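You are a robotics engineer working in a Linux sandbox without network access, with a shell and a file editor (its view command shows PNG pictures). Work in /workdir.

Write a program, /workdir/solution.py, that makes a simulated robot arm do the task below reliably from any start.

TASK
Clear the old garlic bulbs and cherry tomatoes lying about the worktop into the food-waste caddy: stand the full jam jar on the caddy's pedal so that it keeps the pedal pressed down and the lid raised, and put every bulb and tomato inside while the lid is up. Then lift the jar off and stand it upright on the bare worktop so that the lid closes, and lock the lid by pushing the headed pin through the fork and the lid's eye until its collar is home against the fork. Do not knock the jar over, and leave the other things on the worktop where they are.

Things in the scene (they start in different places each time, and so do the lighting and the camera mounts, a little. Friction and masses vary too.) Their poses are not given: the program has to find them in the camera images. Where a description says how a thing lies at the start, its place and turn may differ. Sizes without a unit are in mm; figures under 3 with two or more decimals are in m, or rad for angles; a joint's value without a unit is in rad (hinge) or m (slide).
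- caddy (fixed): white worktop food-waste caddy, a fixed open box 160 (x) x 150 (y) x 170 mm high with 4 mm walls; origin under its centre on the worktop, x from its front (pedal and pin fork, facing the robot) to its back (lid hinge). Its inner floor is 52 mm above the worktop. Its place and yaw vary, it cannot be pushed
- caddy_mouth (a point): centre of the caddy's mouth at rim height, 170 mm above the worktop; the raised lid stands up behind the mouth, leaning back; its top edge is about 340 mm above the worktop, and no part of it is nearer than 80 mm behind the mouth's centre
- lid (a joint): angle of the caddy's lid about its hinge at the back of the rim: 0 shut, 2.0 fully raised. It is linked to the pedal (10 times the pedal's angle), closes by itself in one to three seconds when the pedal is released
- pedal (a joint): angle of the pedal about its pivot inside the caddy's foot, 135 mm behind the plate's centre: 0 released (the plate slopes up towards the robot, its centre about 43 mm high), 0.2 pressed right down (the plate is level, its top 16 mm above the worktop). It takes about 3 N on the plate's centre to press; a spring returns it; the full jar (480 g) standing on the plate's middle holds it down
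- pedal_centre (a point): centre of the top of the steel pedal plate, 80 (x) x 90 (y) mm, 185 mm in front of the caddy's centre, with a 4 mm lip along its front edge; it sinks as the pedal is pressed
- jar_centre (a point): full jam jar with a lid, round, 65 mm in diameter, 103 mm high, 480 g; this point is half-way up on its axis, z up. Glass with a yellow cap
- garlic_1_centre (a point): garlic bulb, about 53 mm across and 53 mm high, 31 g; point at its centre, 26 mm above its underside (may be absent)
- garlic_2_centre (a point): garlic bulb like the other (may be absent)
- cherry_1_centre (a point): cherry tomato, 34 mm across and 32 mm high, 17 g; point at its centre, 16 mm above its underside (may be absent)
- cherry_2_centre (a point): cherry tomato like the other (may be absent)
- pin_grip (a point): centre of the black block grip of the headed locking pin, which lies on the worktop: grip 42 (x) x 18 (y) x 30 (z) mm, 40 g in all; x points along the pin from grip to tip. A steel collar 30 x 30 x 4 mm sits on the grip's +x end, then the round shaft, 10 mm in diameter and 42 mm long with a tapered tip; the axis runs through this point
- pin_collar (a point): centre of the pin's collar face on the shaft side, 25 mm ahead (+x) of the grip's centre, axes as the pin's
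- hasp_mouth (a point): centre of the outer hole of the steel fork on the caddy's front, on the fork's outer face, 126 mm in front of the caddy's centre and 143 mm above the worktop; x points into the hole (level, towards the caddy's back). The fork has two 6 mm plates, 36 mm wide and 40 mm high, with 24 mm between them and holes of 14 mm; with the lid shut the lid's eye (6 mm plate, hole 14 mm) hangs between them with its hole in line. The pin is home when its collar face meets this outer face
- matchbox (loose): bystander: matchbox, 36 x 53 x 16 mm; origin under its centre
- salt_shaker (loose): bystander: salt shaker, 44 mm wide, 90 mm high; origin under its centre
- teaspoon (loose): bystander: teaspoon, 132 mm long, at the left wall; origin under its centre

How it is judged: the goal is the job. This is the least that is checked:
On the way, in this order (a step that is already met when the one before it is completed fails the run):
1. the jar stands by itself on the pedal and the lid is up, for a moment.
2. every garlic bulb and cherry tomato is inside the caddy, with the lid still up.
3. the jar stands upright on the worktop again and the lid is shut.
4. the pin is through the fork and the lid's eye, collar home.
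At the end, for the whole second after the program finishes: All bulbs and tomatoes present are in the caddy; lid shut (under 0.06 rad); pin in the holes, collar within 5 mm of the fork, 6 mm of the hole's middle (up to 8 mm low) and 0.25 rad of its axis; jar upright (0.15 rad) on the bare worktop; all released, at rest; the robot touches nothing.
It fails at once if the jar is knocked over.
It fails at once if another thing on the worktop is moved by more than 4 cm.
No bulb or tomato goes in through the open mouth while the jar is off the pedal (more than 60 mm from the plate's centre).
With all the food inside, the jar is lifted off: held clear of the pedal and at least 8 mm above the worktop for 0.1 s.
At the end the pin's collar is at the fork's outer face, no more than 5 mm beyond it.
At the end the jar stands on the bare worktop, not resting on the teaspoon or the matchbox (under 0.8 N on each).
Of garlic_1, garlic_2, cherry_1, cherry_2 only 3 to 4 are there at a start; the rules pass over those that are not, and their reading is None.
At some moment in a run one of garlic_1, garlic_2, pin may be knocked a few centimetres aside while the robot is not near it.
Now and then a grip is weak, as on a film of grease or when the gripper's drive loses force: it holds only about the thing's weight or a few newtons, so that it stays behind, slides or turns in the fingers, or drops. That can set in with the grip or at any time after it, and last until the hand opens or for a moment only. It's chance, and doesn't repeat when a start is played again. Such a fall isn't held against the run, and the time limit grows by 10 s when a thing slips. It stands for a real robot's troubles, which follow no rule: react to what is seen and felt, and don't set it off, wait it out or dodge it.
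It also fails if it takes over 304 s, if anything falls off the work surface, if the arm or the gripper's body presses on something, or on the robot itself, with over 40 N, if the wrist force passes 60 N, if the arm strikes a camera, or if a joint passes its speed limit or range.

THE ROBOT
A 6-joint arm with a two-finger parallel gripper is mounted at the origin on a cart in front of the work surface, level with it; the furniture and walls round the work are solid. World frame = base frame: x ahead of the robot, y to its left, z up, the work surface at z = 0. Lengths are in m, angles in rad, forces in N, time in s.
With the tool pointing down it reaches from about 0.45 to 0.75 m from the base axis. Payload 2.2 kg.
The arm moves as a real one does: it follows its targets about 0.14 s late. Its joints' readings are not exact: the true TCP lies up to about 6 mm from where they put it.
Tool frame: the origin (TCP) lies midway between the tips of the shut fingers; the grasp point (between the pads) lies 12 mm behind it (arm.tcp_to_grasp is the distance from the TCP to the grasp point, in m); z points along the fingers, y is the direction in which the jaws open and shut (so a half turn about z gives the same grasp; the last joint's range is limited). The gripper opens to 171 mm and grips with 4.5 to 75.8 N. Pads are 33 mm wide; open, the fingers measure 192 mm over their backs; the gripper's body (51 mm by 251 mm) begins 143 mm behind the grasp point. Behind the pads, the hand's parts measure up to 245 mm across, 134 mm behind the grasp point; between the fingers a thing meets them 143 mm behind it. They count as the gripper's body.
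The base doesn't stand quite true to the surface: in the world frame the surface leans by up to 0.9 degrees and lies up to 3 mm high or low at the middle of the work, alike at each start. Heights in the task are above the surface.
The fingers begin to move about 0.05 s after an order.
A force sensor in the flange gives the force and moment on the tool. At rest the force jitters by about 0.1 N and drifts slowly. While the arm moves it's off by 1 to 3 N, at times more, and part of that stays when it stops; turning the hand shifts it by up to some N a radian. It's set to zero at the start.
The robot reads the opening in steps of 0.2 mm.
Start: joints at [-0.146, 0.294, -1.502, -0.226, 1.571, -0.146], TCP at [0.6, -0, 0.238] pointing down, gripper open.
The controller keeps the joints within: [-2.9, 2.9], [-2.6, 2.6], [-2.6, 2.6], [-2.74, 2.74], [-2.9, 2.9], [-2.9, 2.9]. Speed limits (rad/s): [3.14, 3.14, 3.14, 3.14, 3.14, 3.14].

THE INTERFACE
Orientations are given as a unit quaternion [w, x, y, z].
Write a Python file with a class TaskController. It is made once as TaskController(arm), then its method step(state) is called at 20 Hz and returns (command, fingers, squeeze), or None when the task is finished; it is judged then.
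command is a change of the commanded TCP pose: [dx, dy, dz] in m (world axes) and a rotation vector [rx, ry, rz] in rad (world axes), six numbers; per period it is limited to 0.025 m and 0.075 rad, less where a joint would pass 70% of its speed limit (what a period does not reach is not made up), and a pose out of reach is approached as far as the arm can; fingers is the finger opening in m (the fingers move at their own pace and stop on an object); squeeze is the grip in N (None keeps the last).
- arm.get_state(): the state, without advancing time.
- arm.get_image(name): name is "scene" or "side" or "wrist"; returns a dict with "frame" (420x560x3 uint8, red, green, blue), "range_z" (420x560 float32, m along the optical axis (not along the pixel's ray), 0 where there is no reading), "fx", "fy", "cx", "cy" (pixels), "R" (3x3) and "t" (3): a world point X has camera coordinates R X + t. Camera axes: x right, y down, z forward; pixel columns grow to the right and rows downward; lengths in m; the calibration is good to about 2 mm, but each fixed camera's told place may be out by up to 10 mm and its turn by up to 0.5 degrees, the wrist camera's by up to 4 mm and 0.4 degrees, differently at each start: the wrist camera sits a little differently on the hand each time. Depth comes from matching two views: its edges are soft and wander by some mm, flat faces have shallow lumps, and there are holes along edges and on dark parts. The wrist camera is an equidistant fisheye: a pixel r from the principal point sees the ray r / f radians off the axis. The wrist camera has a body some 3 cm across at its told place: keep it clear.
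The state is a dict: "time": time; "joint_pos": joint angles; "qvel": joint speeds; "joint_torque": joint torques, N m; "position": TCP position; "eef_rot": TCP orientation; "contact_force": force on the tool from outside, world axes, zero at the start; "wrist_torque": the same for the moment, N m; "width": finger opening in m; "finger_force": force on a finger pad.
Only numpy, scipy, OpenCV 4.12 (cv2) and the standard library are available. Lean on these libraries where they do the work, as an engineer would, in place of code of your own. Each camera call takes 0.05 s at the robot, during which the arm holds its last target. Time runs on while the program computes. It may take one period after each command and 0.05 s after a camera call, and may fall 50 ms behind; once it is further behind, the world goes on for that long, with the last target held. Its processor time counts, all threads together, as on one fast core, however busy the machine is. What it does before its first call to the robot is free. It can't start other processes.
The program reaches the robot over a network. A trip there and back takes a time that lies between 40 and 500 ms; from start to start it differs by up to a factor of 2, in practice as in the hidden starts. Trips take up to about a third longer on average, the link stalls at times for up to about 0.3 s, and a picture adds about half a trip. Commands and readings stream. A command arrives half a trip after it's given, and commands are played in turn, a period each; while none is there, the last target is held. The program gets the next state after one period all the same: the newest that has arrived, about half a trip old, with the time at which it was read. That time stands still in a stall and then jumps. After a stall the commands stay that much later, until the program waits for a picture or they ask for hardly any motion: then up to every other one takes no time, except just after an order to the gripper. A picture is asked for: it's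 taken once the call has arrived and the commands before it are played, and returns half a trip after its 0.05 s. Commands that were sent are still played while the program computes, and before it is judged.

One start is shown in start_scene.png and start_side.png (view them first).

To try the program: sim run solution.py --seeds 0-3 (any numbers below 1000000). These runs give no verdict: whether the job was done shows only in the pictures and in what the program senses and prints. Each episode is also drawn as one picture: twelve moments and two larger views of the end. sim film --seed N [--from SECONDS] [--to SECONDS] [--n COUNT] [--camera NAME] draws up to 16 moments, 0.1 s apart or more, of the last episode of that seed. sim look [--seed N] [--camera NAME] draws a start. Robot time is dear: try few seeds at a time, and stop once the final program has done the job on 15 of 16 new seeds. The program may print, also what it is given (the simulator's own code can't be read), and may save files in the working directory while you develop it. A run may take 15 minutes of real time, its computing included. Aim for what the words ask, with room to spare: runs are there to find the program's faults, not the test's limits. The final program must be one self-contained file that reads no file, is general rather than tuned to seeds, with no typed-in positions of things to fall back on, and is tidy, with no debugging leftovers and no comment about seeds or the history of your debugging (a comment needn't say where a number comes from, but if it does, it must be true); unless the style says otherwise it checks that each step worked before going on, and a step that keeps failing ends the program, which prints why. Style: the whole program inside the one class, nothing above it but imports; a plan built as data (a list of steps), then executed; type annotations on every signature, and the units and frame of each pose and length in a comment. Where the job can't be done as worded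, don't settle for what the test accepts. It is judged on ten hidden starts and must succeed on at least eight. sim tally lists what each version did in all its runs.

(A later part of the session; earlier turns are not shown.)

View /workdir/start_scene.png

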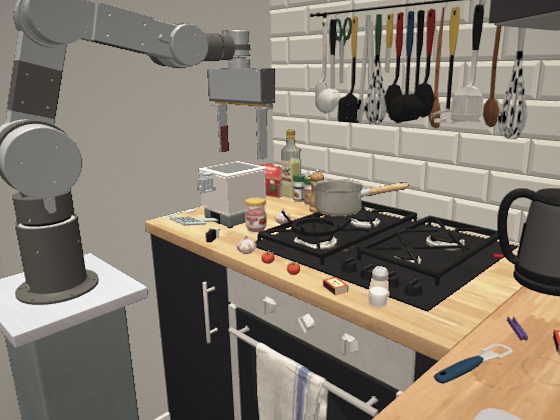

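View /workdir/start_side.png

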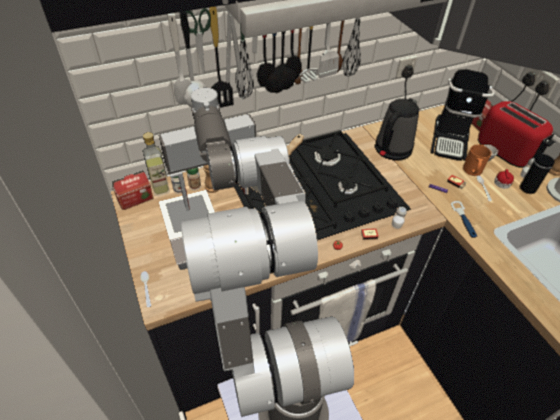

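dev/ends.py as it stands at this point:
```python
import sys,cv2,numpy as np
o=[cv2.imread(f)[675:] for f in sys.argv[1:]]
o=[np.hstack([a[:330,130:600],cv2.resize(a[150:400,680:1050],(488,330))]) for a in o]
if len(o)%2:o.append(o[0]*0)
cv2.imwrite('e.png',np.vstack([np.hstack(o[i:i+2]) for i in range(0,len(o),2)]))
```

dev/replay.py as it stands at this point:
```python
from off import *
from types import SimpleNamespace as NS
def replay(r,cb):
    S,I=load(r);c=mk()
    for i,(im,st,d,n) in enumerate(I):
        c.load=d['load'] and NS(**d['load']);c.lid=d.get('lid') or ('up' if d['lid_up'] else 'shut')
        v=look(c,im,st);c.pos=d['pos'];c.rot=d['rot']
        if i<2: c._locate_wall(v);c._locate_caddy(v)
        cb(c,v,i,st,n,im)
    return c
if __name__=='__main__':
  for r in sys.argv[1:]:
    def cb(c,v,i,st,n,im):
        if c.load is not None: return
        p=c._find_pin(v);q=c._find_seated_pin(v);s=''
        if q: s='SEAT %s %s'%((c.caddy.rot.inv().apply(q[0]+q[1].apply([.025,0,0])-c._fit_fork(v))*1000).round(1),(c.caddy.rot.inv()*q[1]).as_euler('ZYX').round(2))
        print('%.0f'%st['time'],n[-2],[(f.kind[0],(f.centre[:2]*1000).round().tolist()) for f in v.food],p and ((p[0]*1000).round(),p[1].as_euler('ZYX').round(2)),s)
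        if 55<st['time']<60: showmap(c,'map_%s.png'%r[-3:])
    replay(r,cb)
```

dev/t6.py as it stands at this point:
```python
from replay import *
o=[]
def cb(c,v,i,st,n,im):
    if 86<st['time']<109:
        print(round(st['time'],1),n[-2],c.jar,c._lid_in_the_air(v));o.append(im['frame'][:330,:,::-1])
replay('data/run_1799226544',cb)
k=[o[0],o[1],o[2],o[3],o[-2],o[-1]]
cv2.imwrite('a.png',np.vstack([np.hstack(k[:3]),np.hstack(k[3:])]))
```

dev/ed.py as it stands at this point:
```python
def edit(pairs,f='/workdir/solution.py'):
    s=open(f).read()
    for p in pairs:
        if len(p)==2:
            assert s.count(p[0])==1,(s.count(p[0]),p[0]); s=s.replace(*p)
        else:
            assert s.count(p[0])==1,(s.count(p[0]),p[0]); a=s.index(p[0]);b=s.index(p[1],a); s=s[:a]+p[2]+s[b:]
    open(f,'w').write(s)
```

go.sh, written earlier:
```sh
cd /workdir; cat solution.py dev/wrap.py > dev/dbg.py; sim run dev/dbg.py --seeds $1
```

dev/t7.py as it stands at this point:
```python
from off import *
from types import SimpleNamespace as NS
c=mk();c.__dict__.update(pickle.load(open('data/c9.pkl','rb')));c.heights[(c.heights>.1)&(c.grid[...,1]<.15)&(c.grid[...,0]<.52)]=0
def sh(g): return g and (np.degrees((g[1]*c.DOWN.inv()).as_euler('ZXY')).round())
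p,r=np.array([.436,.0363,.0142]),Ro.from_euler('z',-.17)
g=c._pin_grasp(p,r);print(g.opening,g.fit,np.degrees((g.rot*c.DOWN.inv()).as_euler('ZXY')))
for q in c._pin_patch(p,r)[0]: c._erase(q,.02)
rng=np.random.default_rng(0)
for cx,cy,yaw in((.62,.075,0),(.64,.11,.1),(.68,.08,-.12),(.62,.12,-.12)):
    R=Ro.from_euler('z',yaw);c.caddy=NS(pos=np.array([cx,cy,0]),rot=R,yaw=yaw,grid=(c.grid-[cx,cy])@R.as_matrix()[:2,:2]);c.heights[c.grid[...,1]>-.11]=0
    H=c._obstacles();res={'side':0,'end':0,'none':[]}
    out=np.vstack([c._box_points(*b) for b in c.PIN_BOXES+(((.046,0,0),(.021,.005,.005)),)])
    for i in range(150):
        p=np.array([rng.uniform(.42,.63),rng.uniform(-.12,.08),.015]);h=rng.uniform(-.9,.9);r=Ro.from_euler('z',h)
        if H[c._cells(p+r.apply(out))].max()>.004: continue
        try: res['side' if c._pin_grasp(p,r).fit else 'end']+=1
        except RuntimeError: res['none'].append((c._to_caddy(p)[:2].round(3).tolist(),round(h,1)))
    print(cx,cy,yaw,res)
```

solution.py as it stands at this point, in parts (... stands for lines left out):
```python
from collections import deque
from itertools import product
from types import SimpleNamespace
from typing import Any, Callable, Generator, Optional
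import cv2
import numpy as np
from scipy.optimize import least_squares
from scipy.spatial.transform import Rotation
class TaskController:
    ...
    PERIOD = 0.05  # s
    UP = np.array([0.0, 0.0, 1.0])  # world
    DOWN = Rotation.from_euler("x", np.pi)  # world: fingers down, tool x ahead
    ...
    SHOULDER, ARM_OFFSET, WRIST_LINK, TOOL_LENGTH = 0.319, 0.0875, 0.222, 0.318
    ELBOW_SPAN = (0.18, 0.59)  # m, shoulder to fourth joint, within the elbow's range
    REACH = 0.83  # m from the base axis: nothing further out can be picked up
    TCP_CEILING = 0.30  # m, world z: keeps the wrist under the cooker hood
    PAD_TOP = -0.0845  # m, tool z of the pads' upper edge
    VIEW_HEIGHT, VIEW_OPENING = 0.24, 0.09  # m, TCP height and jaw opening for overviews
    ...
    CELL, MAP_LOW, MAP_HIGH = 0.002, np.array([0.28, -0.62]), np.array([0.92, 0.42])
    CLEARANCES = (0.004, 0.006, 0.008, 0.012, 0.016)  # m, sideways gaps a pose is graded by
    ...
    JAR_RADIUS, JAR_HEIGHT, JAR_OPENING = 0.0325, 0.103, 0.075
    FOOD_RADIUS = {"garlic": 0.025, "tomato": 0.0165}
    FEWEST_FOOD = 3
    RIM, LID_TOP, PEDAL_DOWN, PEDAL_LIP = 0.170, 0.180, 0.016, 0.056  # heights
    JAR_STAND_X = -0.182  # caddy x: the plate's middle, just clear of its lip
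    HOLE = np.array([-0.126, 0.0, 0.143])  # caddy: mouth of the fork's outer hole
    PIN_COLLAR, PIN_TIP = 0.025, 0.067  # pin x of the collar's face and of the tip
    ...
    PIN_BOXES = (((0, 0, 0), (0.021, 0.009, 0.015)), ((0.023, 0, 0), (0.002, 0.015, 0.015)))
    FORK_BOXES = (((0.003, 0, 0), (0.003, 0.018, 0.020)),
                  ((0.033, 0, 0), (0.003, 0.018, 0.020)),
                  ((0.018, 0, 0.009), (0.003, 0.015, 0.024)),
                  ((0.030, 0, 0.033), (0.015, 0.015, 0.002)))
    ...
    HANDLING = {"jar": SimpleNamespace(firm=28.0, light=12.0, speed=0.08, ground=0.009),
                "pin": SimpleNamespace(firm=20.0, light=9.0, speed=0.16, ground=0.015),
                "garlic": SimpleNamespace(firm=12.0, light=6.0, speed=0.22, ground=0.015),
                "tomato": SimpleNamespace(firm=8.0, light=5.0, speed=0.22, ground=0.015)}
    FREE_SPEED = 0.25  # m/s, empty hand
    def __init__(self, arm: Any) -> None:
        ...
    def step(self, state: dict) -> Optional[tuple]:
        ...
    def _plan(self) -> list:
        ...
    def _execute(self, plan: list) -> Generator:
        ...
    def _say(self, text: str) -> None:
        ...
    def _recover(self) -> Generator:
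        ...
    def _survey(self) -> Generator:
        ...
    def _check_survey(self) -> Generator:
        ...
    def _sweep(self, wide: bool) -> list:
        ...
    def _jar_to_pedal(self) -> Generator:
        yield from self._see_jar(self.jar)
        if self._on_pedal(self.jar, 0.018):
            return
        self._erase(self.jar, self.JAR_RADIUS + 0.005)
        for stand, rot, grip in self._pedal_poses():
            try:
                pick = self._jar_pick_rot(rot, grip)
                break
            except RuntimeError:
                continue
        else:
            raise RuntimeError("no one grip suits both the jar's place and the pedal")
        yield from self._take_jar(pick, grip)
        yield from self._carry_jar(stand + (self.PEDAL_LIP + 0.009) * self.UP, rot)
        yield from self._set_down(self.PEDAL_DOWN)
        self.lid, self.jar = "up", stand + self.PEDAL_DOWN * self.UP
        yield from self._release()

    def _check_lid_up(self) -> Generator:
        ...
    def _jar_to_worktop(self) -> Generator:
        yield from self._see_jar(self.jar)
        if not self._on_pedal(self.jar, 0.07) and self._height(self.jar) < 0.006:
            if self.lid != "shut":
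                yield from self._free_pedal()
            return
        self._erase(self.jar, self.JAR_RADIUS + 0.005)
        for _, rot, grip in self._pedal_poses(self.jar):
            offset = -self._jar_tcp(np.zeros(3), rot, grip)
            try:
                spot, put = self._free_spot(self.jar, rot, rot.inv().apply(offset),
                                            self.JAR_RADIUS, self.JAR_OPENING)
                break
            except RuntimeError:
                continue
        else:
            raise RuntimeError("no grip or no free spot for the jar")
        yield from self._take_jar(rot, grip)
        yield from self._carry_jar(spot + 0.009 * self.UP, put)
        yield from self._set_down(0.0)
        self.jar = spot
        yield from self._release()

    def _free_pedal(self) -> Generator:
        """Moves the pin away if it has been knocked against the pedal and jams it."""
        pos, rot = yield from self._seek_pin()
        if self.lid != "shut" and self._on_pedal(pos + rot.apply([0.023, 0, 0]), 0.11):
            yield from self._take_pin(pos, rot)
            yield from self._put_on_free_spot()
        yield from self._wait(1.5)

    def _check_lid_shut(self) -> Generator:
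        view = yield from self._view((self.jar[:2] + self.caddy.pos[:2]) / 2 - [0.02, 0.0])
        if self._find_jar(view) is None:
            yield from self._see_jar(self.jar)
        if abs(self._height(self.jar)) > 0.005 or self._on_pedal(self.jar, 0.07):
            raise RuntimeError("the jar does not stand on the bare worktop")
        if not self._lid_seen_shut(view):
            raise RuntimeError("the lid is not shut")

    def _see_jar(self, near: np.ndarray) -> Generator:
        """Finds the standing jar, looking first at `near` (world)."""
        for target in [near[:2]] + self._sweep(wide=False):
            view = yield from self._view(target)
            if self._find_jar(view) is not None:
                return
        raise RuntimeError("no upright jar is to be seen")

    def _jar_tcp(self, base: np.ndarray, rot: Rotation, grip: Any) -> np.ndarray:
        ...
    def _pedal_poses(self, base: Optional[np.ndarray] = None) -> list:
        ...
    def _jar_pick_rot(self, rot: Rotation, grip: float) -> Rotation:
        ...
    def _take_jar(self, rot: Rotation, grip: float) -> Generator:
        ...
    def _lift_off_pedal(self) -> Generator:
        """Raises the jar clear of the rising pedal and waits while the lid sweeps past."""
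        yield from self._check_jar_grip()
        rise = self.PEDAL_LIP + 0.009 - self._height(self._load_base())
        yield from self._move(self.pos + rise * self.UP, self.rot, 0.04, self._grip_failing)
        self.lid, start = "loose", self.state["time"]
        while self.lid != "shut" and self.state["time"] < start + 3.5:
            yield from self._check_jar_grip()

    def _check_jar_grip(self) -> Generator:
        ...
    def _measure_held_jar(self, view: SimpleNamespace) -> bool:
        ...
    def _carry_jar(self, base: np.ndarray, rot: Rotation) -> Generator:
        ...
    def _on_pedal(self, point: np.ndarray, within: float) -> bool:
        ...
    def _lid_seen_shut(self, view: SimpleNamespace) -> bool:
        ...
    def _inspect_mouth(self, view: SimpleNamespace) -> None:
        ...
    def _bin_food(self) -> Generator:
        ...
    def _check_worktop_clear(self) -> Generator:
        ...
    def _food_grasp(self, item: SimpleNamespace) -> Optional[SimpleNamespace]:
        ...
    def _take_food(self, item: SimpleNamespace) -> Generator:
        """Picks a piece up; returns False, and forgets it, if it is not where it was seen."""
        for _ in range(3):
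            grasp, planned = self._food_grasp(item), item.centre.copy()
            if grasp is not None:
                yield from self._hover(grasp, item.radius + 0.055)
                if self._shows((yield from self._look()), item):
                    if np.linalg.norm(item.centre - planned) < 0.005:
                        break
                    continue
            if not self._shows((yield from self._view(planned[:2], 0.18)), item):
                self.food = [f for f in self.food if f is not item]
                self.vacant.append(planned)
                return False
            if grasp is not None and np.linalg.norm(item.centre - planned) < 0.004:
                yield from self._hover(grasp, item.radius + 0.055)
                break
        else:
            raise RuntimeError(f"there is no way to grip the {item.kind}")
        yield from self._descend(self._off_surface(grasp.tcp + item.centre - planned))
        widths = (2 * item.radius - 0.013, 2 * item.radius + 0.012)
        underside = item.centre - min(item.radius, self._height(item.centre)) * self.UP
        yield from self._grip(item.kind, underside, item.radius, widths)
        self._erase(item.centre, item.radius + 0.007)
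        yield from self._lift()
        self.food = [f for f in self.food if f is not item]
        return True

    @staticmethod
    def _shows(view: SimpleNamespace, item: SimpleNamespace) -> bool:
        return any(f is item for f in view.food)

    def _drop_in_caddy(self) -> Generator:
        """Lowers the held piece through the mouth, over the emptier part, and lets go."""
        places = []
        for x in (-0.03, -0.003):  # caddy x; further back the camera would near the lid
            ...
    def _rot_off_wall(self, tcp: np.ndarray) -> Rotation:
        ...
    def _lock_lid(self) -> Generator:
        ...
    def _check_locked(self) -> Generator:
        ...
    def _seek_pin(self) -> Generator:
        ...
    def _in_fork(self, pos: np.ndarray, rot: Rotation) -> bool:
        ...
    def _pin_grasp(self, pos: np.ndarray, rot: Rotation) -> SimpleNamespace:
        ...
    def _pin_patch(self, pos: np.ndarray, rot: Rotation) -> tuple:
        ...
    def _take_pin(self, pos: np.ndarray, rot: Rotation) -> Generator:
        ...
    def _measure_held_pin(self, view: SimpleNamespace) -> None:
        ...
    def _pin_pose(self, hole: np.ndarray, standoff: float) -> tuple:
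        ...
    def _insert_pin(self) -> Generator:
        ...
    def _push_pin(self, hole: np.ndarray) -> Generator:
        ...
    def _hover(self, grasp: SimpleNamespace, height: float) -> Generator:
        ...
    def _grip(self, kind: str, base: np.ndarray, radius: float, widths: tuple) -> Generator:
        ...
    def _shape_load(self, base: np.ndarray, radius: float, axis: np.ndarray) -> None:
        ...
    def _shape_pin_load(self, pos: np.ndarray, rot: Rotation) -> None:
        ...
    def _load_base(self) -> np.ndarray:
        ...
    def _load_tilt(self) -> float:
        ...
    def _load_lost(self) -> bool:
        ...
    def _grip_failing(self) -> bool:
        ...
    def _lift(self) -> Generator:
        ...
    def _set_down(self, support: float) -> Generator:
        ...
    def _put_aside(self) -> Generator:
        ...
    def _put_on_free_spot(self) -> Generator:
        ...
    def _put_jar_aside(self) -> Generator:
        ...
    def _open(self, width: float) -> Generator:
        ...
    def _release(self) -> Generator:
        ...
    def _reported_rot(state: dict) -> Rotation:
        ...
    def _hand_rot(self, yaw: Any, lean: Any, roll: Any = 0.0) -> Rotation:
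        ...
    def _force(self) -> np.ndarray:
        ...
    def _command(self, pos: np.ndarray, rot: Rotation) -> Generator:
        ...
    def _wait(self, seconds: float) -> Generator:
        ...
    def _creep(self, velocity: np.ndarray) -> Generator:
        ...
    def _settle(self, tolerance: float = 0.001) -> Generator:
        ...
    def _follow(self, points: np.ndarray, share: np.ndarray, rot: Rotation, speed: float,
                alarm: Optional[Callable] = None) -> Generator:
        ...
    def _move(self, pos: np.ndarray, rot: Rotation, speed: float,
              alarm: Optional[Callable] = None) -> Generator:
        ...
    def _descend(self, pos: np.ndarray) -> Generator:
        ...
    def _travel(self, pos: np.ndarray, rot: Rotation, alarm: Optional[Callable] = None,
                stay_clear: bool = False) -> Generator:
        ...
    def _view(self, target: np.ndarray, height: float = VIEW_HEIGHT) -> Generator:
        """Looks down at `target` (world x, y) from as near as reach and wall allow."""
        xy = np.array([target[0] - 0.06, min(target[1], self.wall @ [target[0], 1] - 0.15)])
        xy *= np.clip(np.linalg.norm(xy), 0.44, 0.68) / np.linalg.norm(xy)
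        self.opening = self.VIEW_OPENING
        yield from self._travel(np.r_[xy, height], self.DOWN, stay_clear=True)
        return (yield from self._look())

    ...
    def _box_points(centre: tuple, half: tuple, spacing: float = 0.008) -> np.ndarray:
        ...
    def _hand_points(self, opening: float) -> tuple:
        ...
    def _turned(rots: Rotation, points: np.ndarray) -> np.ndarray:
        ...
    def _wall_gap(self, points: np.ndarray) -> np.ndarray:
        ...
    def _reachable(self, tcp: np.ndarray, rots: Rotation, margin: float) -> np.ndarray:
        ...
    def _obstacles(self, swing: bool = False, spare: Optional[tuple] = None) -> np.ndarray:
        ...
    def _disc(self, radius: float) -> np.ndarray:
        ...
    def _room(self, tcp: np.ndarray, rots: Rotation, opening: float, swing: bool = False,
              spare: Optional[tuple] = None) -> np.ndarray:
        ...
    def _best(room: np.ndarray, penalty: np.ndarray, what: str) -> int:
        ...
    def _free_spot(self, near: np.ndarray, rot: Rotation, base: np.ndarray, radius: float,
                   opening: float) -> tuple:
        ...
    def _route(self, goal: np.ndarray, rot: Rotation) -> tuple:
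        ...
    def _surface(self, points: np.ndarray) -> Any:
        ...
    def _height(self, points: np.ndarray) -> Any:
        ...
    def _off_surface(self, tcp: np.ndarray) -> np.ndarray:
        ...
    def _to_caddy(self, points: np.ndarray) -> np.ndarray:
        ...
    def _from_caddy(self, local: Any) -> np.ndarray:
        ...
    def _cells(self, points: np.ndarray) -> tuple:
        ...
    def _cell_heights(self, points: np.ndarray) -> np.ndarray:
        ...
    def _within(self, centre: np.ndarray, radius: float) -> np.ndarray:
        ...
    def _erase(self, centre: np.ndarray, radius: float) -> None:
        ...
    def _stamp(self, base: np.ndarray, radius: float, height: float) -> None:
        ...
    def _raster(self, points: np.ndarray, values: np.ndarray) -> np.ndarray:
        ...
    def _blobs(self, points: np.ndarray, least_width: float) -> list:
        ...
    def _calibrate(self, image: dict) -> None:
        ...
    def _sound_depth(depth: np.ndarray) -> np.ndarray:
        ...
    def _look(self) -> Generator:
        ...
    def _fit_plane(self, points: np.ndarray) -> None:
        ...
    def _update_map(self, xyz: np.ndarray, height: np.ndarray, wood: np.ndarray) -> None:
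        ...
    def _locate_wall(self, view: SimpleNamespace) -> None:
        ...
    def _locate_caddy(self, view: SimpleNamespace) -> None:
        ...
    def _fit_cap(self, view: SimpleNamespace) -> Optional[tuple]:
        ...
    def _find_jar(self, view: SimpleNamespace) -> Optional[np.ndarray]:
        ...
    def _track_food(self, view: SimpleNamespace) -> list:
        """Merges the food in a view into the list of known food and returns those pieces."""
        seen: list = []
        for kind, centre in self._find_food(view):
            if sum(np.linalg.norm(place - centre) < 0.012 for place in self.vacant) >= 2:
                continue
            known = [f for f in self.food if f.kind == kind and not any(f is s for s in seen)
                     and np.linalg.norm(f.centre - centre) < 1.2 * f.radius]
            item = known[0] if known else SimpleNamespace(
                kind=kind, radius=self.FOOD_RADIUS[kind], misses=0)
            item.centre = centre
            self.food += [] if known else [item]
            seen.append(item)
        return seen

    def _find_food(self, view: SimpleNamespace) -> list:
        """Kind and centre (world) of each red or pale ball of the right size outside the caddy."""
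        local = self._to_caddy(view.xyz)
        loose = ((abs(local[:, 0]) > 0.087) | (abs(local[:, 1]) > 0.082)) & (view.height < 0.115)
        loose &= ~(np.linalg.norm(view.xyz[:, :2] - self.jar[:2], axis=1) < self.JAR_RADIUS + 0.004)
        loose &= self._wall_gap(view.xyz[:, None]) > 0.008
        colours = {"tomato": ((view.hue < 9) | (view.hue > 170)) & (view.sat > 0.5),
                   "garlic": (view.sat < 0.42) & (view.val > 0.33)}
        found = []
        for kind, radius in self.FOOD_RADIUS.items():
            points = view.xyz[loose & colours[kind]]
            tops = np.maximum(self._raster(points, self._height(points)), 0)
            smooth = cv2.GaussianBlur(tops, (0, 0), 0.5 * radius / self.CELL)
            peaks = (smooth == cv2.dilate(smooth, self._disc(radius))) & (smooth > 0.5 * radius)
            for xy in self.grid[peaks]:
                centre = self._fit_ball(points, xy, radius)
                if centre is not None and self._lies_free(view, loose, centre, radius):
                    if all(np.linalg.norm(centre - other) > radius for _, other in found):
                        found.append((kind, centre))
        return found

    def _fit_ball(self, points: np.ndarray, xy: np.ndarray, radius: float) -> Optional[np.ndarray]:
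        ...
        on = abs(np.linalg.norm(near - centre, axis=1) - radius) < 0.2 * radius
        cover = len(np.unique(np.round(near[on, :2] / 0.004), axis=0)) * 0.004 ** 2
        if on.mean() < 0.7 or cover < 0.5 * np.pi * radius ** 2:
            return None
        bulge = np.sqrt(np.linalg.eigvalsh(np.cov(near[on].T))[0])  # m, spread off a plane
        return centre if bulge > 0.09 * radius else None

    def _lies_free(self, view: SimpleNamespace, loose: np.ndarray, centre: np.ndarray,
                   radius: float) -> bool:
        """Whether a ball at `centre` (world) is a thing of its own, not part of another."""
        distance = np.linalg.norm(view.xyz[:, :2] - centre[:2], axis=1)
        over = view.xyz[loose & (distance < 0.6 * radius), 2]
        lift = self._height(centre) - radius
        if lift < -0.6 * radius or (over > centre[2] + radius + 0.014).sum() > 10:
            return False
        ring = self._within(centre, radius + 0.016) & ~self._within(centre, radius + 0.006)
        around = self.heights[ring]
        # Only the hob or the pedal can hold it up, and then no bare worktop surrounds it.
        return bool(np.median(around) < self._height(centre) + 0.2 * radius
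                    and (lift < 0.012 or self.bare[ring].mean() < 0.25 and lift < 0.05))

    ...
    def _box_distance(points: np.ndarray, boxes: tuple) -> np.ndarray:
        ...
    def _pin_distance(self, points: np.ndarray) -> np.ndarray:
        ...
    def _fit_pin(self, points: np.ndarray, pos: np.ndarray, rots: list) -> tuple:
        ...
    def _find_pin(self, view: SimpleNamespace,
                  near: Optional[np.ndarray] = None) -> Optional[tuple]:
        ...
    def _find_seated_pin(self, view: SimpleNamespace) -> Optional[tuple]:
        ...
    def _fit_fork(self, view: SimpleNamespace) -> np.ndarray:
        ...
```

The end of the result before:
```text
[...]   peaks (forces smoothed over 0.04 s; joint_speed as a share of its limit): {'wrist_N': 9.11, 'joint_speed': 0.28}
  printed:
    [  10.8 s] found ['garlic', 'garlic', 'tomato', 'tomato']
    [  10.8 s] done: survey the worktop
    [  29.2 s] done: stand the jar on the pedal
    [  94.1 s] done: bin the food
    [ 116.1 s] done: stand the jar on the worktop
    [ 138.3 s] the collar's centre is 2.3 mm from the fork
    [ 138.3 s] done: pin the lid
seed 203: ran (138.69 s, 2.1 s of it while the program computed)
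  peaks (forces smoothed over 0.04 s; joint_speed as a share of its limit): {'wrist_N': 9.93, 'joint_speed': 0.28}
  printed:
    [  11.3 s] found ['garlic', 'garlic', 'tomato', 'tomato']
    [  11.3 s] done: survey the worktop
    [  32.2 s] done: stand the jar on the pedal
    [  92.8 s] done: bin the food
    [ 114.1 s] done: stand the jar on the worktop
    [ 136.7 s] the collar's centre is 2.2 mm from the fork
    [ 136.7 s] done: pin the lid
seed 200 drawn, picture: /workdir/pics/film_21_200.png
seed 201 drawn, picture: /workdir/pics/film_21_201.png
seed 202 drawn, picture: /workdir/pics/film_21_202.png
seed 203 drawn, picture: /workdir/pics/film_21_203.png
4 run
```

```bash
cd /workdir; python3 dev/ends.py pics/film_21_20?.png; bash dev/go.sh 201
```

View /workdir/e.png

```text
seed 201: ran (194.7 s, 2.21 s of it while the program computed)
  peaks (forces smoothed over 0.04 s; joint_speed as a share of its limit): {'wrist_N': 11.19, 'joint_speed': 0.34}
  printed:
    data/run_1799227386_2600.pkl
    caddy [0.663 0.128 0.   ] 0.029 wall [0.002 0.309] shift [-0.0001  0.0014 -0.0022] cam [ 0.082  0.018 -0.241] jar [ 0.614 -0.01  -0.001] [array([ 0.443, -0.278,  0.015]), array([ 0.451, -0.386,  0.015]), array([ 0.437, -0.151,  0.011]), array([ 0.663, -0.082,  0.011]), array([ 0.46 , -0.317,  0.016])]
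    [  11.1 s] found ['garlic', 'garlic', 'tomato', 'tomato', 'garlic']
    [  11.2 s] done: survey the worktop
    [  18.3 s] grip jar at [ 0.617 -0.008  0.053] h 0.0529 ypr [-100.    0.    0.]
    [  33.2 s] done: stand the jar on the pedal
    [  37.9 s] grip tomato at [ 0.666 -0.079  0.007] h 0.0073 ypr [-60.   0.   0.]
    [  50.6 s] grip tomato at [ 0.44  -0.151  0.006] h 0.0076 ypr [-0.  0. -0.]
    [  67.7 s] grip garlic at [ 0.464 -0.316  0.008] h 0.0110 ypr [30.  0.  0.]
    [  81.5 s] grip garlic at [ 0.454 -0.385  0.004] h 0.0074 ypr [-0.  0. -0.]
    [ 105.6 s] bin the food, try 1: a garlic is still on the worktop
    [ 124.6 s] bin the food, try 2: a garlic is still on the worktop
    [ 145.3 s] WARNING: 4 of 5 were let go in the caddy; the rest fell in, fell off the worktop or lie out of sight
    [ 145.3 s] done: bin the food
    [ 152.2 s] grip jar at [0.485 0.123 0.054] h 0.0539 ypr [-20.   0.   0.]
    [ 169.5 s] done: stand the jar on the worktop
    [ 176.5 s] grip pin at [ 0.489 -0.016  0.006] h 0.0070 ypr [-2.  0.  0.]
    [ 192.7 s] the collar's centre is -1.5 mm from the fork
    [ 192.7 s] done: pin the lid
seed 201 drawn, picture: /workdir/pics/film_22_201.png
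1 run
```

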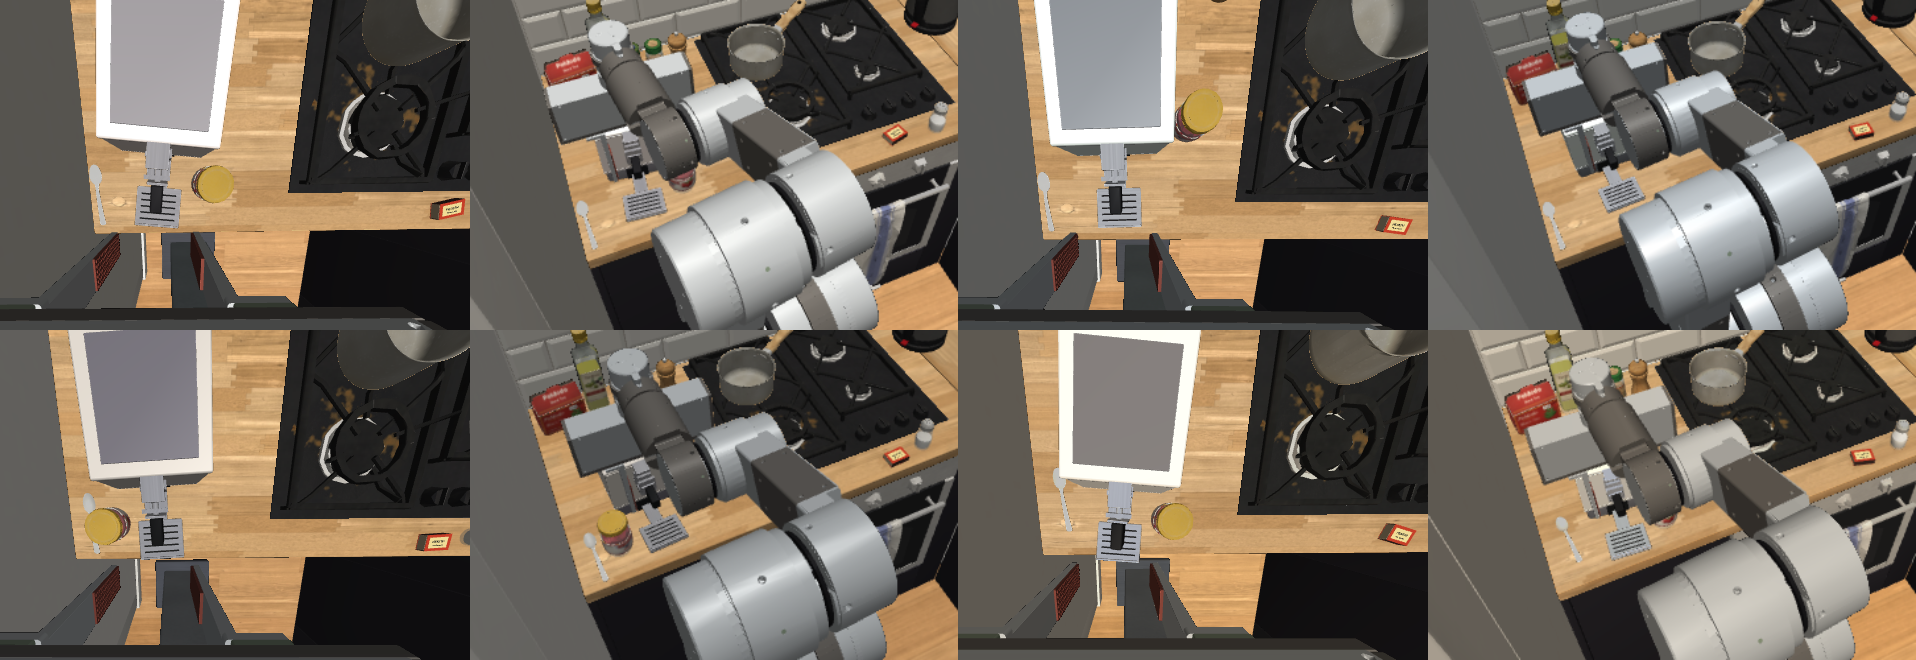

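```bash
cd /workdir; cat > dev/t6.py <<'E'
from replay import *
o=[]
def cb(c,v,i,st,n,im):
    if 88<st['time']<146 and v.food:
        for f in v.food:
            print(round(st['time'],1),n[-2],f.kind,f.centre,c._height(f.centre));X=im['R']@f.centre+im['t'];r=np.hypot(*X[:2]);uv=np.array([im['cx'],im['cy']])+im['fx']*np.arctan2(r,X[2])*X[:2]/r
            a=im['frame'][...,::-1].copy();cv2.circle(a,tuple(uv.astype(int).tolist()),25,(0,255,0));o.append(a)
    if n[-2]=='_take_jar' and st['time']>100: c._erase(c.jar,.0375);c.lid='shut';showmap(c,'a0.png');pickle.dump({k:v for k,v in c.__dict__.items() if k not in("_settle",'script')},open("data/c9.pkl","wb"))
replay('data/run_1799227386',cb)
cv2.imwrite('a.png',np.hstack([o[0],cv2.imread('a0.png')[280:700,100:800]]))
S,I=load('data/run_1799227386')
for k,(st,p,sq,op,n) in enumerate(S):
    if (18<st['time']<27 or 156<st['time']<167) and k%8==0: print(round(st['time'],1),p,np.degrees(rot(st['eef_rot']).as_euler('ZYX')[0]).round(),n[2:5])
E
python3 dev/t6.py
```

View /workdir/a.png

```text
105.3 _view garlic [ 0.6272 -0.1564  0.0198] 0.02061847641459371
124.3 _view garlic [ 0.6286 -0.1574  0.0195] 0.020368213976433958
143.3 _view garlic [ 0.629  -0.1604  0.0202] 0.02107130785450793
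18.0 [ 0.6165 -0.0079  0.0534] -100.0 ['_take_jar', '_descend', '_move']
18.4 [ 0.6165 -0.0079  0.053 ] -100.0 ['_take_jar', '_grip', '_wait']
18.8 [ 0.6165 -0.0079  0.053 ] -100.0 ['_take_jar', '_grip', '_wait']
19.2 [ 0.6165 -0.0079  0.062 ] -100.0 ['_take_jar', '_move', '_follow']
19.9 [ 0.6162 -0.0079  0.0621] -100.0 ['_carry_jar', '_travel', '_follow']
20.3 [ 0.6063 -0.0074  0.0713] -99.0 ['_carry_jar', '_travel', '_follow']
20.7 [ 0.5924 -0.0066  0.0825] -90.0 ['_carry_jar', '_travel', '_follow']
21.1 [ 0.5769 -0.0058  0.083 ] -79.0 ['_carry_jar', '_travel', '_follow']
21.5 [ 0.5625 -0.005   0.0913] -68.0 ['_carry_jar', '_travel', '_follow']
21.9 [ 0.5471 -0.0041  0.0933] -57.0 ['_carry_jar', '_travel', '_follow']
22.3 [ 0.5316 -0.0033  0.0936] -46.0 ['_carry_jar', '_travel', '_follow']
22.7 [ 0.5161 -0.0024  0.0939] -34.0 ['_carry_jar', '_travel', '_follow']
23.1 [0.5058 0.0162 0.094 ] -22.0 ['_carry_jar', '_travel', '_follow']
23.5 [0.5005 0.0413 0.1061] -20.0 ['_carry_jar', '_travel', '_follow']
23.9 [0.4939 0.0719 0.1117] -20.0 ['_carry_jar', '_travel', '_follow']
24.3 [0.488  0.0999 0.1191] -20.0 ['_carry_jar', '_travel', '_follow']
24.7 [0.483  0.123  0.1195] -20.0 ['_carry_jar', '_travel', '_follow']
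25.3 [0.4829 0.1237 0.1186] -20.0 ['_set_down', '_creep', '_command']
25.7 [0.4829 0.1237 0.1114] -20.0 ['_set_down', '_creep', '_command']
26.1 [0.4829 0.1237 0.1042] -20.0 ['_set_down', '_creep', '_command']
26.5 [0.4829 0.1237 0.097 ] -20.0 ['_set_down', '_creep', '_command']
26.9 [0.4829 0.1237 0.0898] -20.0 ['_set_down', '_creep', '_command']
157.6 [0.4848 0.1231 0.1044] -20.0 ['_take_jar', '_lift_off_pedal', '_check_jar_grip']
159.0 [0.4848 0.1279 0.1032] -20.0 ['_carry_jar', '_travel', '_follow']
159.4 [0.4851 0.1461 0.1032] -25.0 ['_carry_jar', '_travel', '_follow']
159.8 [0.4853 0.1647 0.1032] -36.0 ['_carry_jar', '_travel', '_follow']
160.2 [0.4856 0.1825 0.0992] -47.0 ['_carry_jar', '_travel', '_follow']
160.6 [0.4858 0.2006 0.0934] -57.0 ['_carry_jar', '_travel', '_follow']
161.0 [0.486  0.2165 0.0789] -67.0 ['_carry_jar', '_travel', '_follow']
161.4 [0.4861 0.2264 0.064 ] -76.0 ['_carry_jar', '_travel', '_follow']
161.8 [0.4861 0.2265 0.0508] -80.0 ['_carry_jar', '_travel', '_move']
162.2 [0.4861 0.2265 0.0482] -80.0 ['_carry_jar', '_check_jar_grip', '_look']
162.9 [0.4861 0.2265 0.0441] -80.0 ['_set_down', '_creep', '_command']
163.3 [0.4861 0.2265 0.0421] -80.0 ['_set_down', '_creep', '_command']
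163.7 [0.4861 0.2265 0.0401] -80.0 ['_set_down', '_creep', '_command']
164.1 [0.4861 0.2265 0.0381] -80.0 ['_set_down', '_creep', '_command']
164.5 [0.4861 0.2265 0.0366] -80.0 ['_set_down', '_wait', '_command']
164.9 [0.4861 0.2265 0.0366] -80.0 ['_release', '_open', '_wait']
165.3 [0.4861 0.2265 0.0387] -80.0 ['_release', '_move', '_follow']
165.7 [0.4861 0.2265 0.0712] -80.0 ['_release', '_move', '_follow']
166.1 [0.4861 0.2265 0.1112] -80.0 ['_release', '_move', '_follow']
166.5 [0.4864 0.2259 0.1286] -80.0 ['_view', '_travel', '_follow']
166.9 [0.4975 0.2024 0.1616] -78.0 ['_view', '_travel', '_follow']
```

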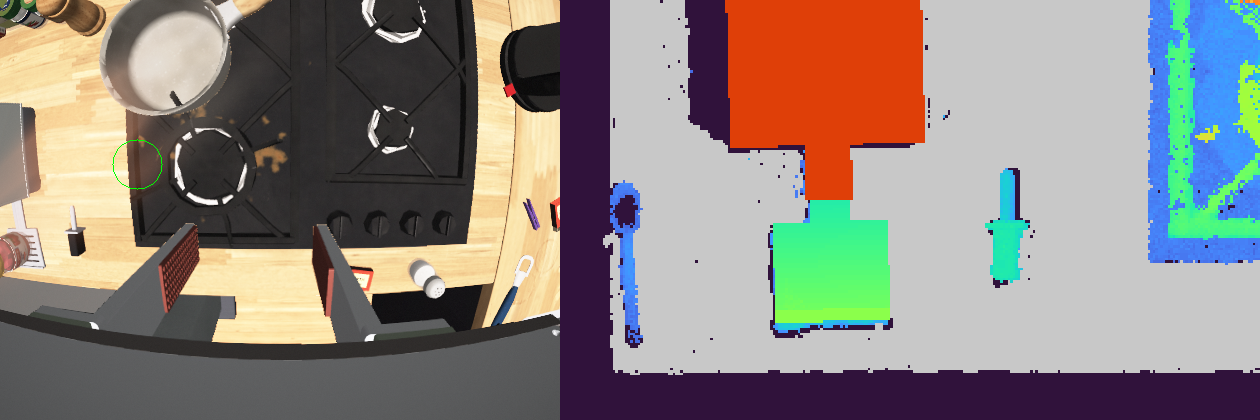

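```bash
cd /workdir/dev; python3 - <<'E'
from ed import edit
edit([
('''        xy = np.array([target[0] - 0.06,''','''        self.opening = self.VIEW_OPENING''','''        # The later choices stand off, for when the raised or falling lid is in the way.
        xy = target - np.array([[0.06, 0.0], [0.12, 0.0], [0.12, 0.08], [0.12, 0.18]])
        xy[:, 1] = np.minimum(xy[:, 1], self.wall @ [target[0], 1] - 0.15)
        radius = np.linalg.norm(xy, axis=1, keepdims=True)
        xy *= np.clip(radius, 0.44, 0.68) / radius
        room = self._room(np.c_[xy, [self.TCP_CEILING - 0.03] * len(xy)],
                          self._hand_rot(np.zeros(len(xy)), 0.0), self.VIEW_OPENING)
        xy = xy[np.argmax(room >= self.CLEARANCES[-1])]
'''),
('self.state["time"] < start + 3.5','self.state["time"] < start + 5.0'),
('''            seen.append(item)
        return seen''','''            seen.append(item)
        self.food = [f for f in self.food if self.heights[self._within(f.centre, 0.01)].max() > 0]
        return seen'''),
('''                    continue
            if not self._shows((yield from self._view(planned[:2], 0.18)), item):''','''                    continue
            if not self._among(item, self.food):
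                return False
            if not self._among(item, (yield from self._view(planned[:2], 0.18)).food):'''),
('self._shows((yield from self._look()), item)','self._among(item, (yield from self._look()).food)'),
('''    def _shows(view: SimpleNamespace, item: SimpleNamespace) -> bool:
        return any(f is item for f in view.food)''','''    def _among(item: SimpleNamespace, items: list) -> bool:
        return any(other is item for other in items)'''),
('not any(f is s for s in seen)','not self._among(f, seen)'),
('''        over = view.xyz[loose & (distance < 0.6 * radius), 2]
        lift = self._height(centre) - radius
''','''        top = loose & (distance < 0.6 * radius)
        over, lift = view.xyz[top, 2], self._height(centre) - radius
        if radius == self.FOOD_RADIUS["garlic"] and np.median(view.val[top]) < 0.55:
            return False  # glare on something dark
'''),
('''        yield from self._see_jar(self.jar)
        if self._on_pedal(self.jar, 0.018):
            return
''','''        pin = self._find_pin((yield from self._see_jar(self.jar)))
        if self._on_pedal(self.jar, 0.018):
            return
        if pin is not None:
            yield from self._keep_pin_off_pedal(*pin, 0.012)
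'''),
('''            if self.lid != "shut":
                yield from self._free_pedal()
''','''            if self.lid != "shut":
                yield from self._keep_pin_off_pedal(*(yield from self._seek_pin()), 0.03)
                yield from self._wait(2.0)
'''),
('    def _free_pedal(','    def _check_lid_shut','''    def _keep_pin_off_pedal(self, pos: np.ndarray, rot: Rotation, margin: float) -> Generator:
        """Moves the pin at this pose (world) away if its axis comes within `margin` m of the
        pedal's plate, where it could jam it."""
        axis = pos + np.outer(np.linspace(-0.021, self.PIN_TIP, 9), rot.apply([1.0, 0, 0]))
        offset = abs(self._to_caddy(axis)[:, :2] - [self.JAR_STAND_X, 0])
        if (offset < np.array([0.04, 0.045]) + margin).all(1).any():
            self._say("moving the pin away from the pedal")
            yield from self._take_pin(pos, rot)
            yield from self._put_on_free_spot()

'''),
('''"""Finds the standing jar, looking first at `near` (world)."""''','''"""Finds the standing jar, looking first at `near` (world); returns the view."""'''),
('''            if self._find_jar(view) is not None:
                return
''','''            if self._find_jar(view) is not None:
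                return view
'''),
('''    def _lies_free(self, view: SimpleNamespace, loose: np.ndarray, centre: np.ndarray,
                   radius: float) -> bool:''','''    def _lies_free(self, view: SimpleNamespace, loose: np.ndarray, centre: np.ndarray,
                   kind: str) -> bool:'''),
('''        distance = np.linalg.norm(view.xyz[:, :2] - centre[:2], axis=1)
        top = loose & (distance < 0.6 * radius)
''','''        radius = self.FOOD_RADIUS[kind]
        top = loose & (np.linalg.norm(view.xyz[:, :2] - centre[:2], axis=1) < 0.6 * radius)
'''),
('if radius == self.FOOD_RADIUS["garlic"] and np.median','if kind == "garlic" and top.any() and np.median'),
('self._lies_free(view, loose, centre, radius)','self._lies_free(view, loose, centre, kind)'),
])
E
cd ..; cat > dev/t9.py <<'E'
from replay import *
for r in sys.argv[1:]:
    vals=[];cnt=[]
    def cb(c,v,i,st,n,im):
        for f in v.food:
            if f.kind=='garlic': vals.append(np.median(v.val[np.linalg.norm(v.xyz[:,:2]-f.centre[:2],axis=1)<.015]))
        if c.load is None:
            cnt.append(len(c.food))
            if i>1 and n[-2]=='_view':
                xy=np.array([st['position'][:2]]);room=c._room(np.c_[xy,[.27]],c._hand_rot(np.zeros(1),0.),.09)
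                if room[0]<.016: print('view room',xy,room,c.lid)
    replay(r,cb);print(r[-15:],np.percentile(vals,[0,10,50]).round(2),''.join(map(str,cnt)))
E
R=($(ls data/run_*.pkl | sed 's/.pkl//')); for k in 0 1 2 3; do python3 dev/t9.py $(printf '%s\n' "${R[@]}" | awk "NR%4==$k") > /tmp/v$k.txt 2>&1 & done; wait; cat /tmp/v?.txt
```

```text
1799224131_1720 [0.95 0.97 1.  ] 044444444433221100000000000000000000000
1799224593_1849 [0.96 0.97 1.  ] 03333333333322221100000000000
view room [[0.4075 0.1662]] [0.0113] shut
1799225389_2192 [0.95 0.96 0.99] 0444444444332211111000000000000000000000000000000000000000000000000000000000
1799227386_2600 [0.95 0.97 1.  ] 044444444433222211000000000000000000000000000000000000
1799223365_1598 [0.81 0.84 0.9 ] 033333333322111000000000
1799224593_1845 [0.95 0.98 1.01] 04444444444433221100000000000
1799224902_2022 [0.95 0.97 1.01] 044444444444444333221
1799226052_2218 [0.97 0.97 0.99] 044444444444332211000000000000000
1799223580_1666 [0.95 0.96 0.99] 04444444443322211000000000000000000000000000
1799224593_1846 [0.99 1.   1.01] 0333333333221100000000000
1799225044_2043 [0.96 0.98 1.  ] 0333333333222221100000000000
1799226544_2365 [0.96 0.97 0.99] 0444444444332211000000000000000000
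1799223886_1698 [0.96 0.97 0.99] 044444444433221100000000000000000000000
1799224593_1848 [0.8  0.84 0.9 ] 04444344443333221100000000000
1799225217_2064 [1.   1.   1.01] 033333333333333333333333333333333
1799226773_2435 [0.96 0.96 0.99] 04444444443322110000000000000
```

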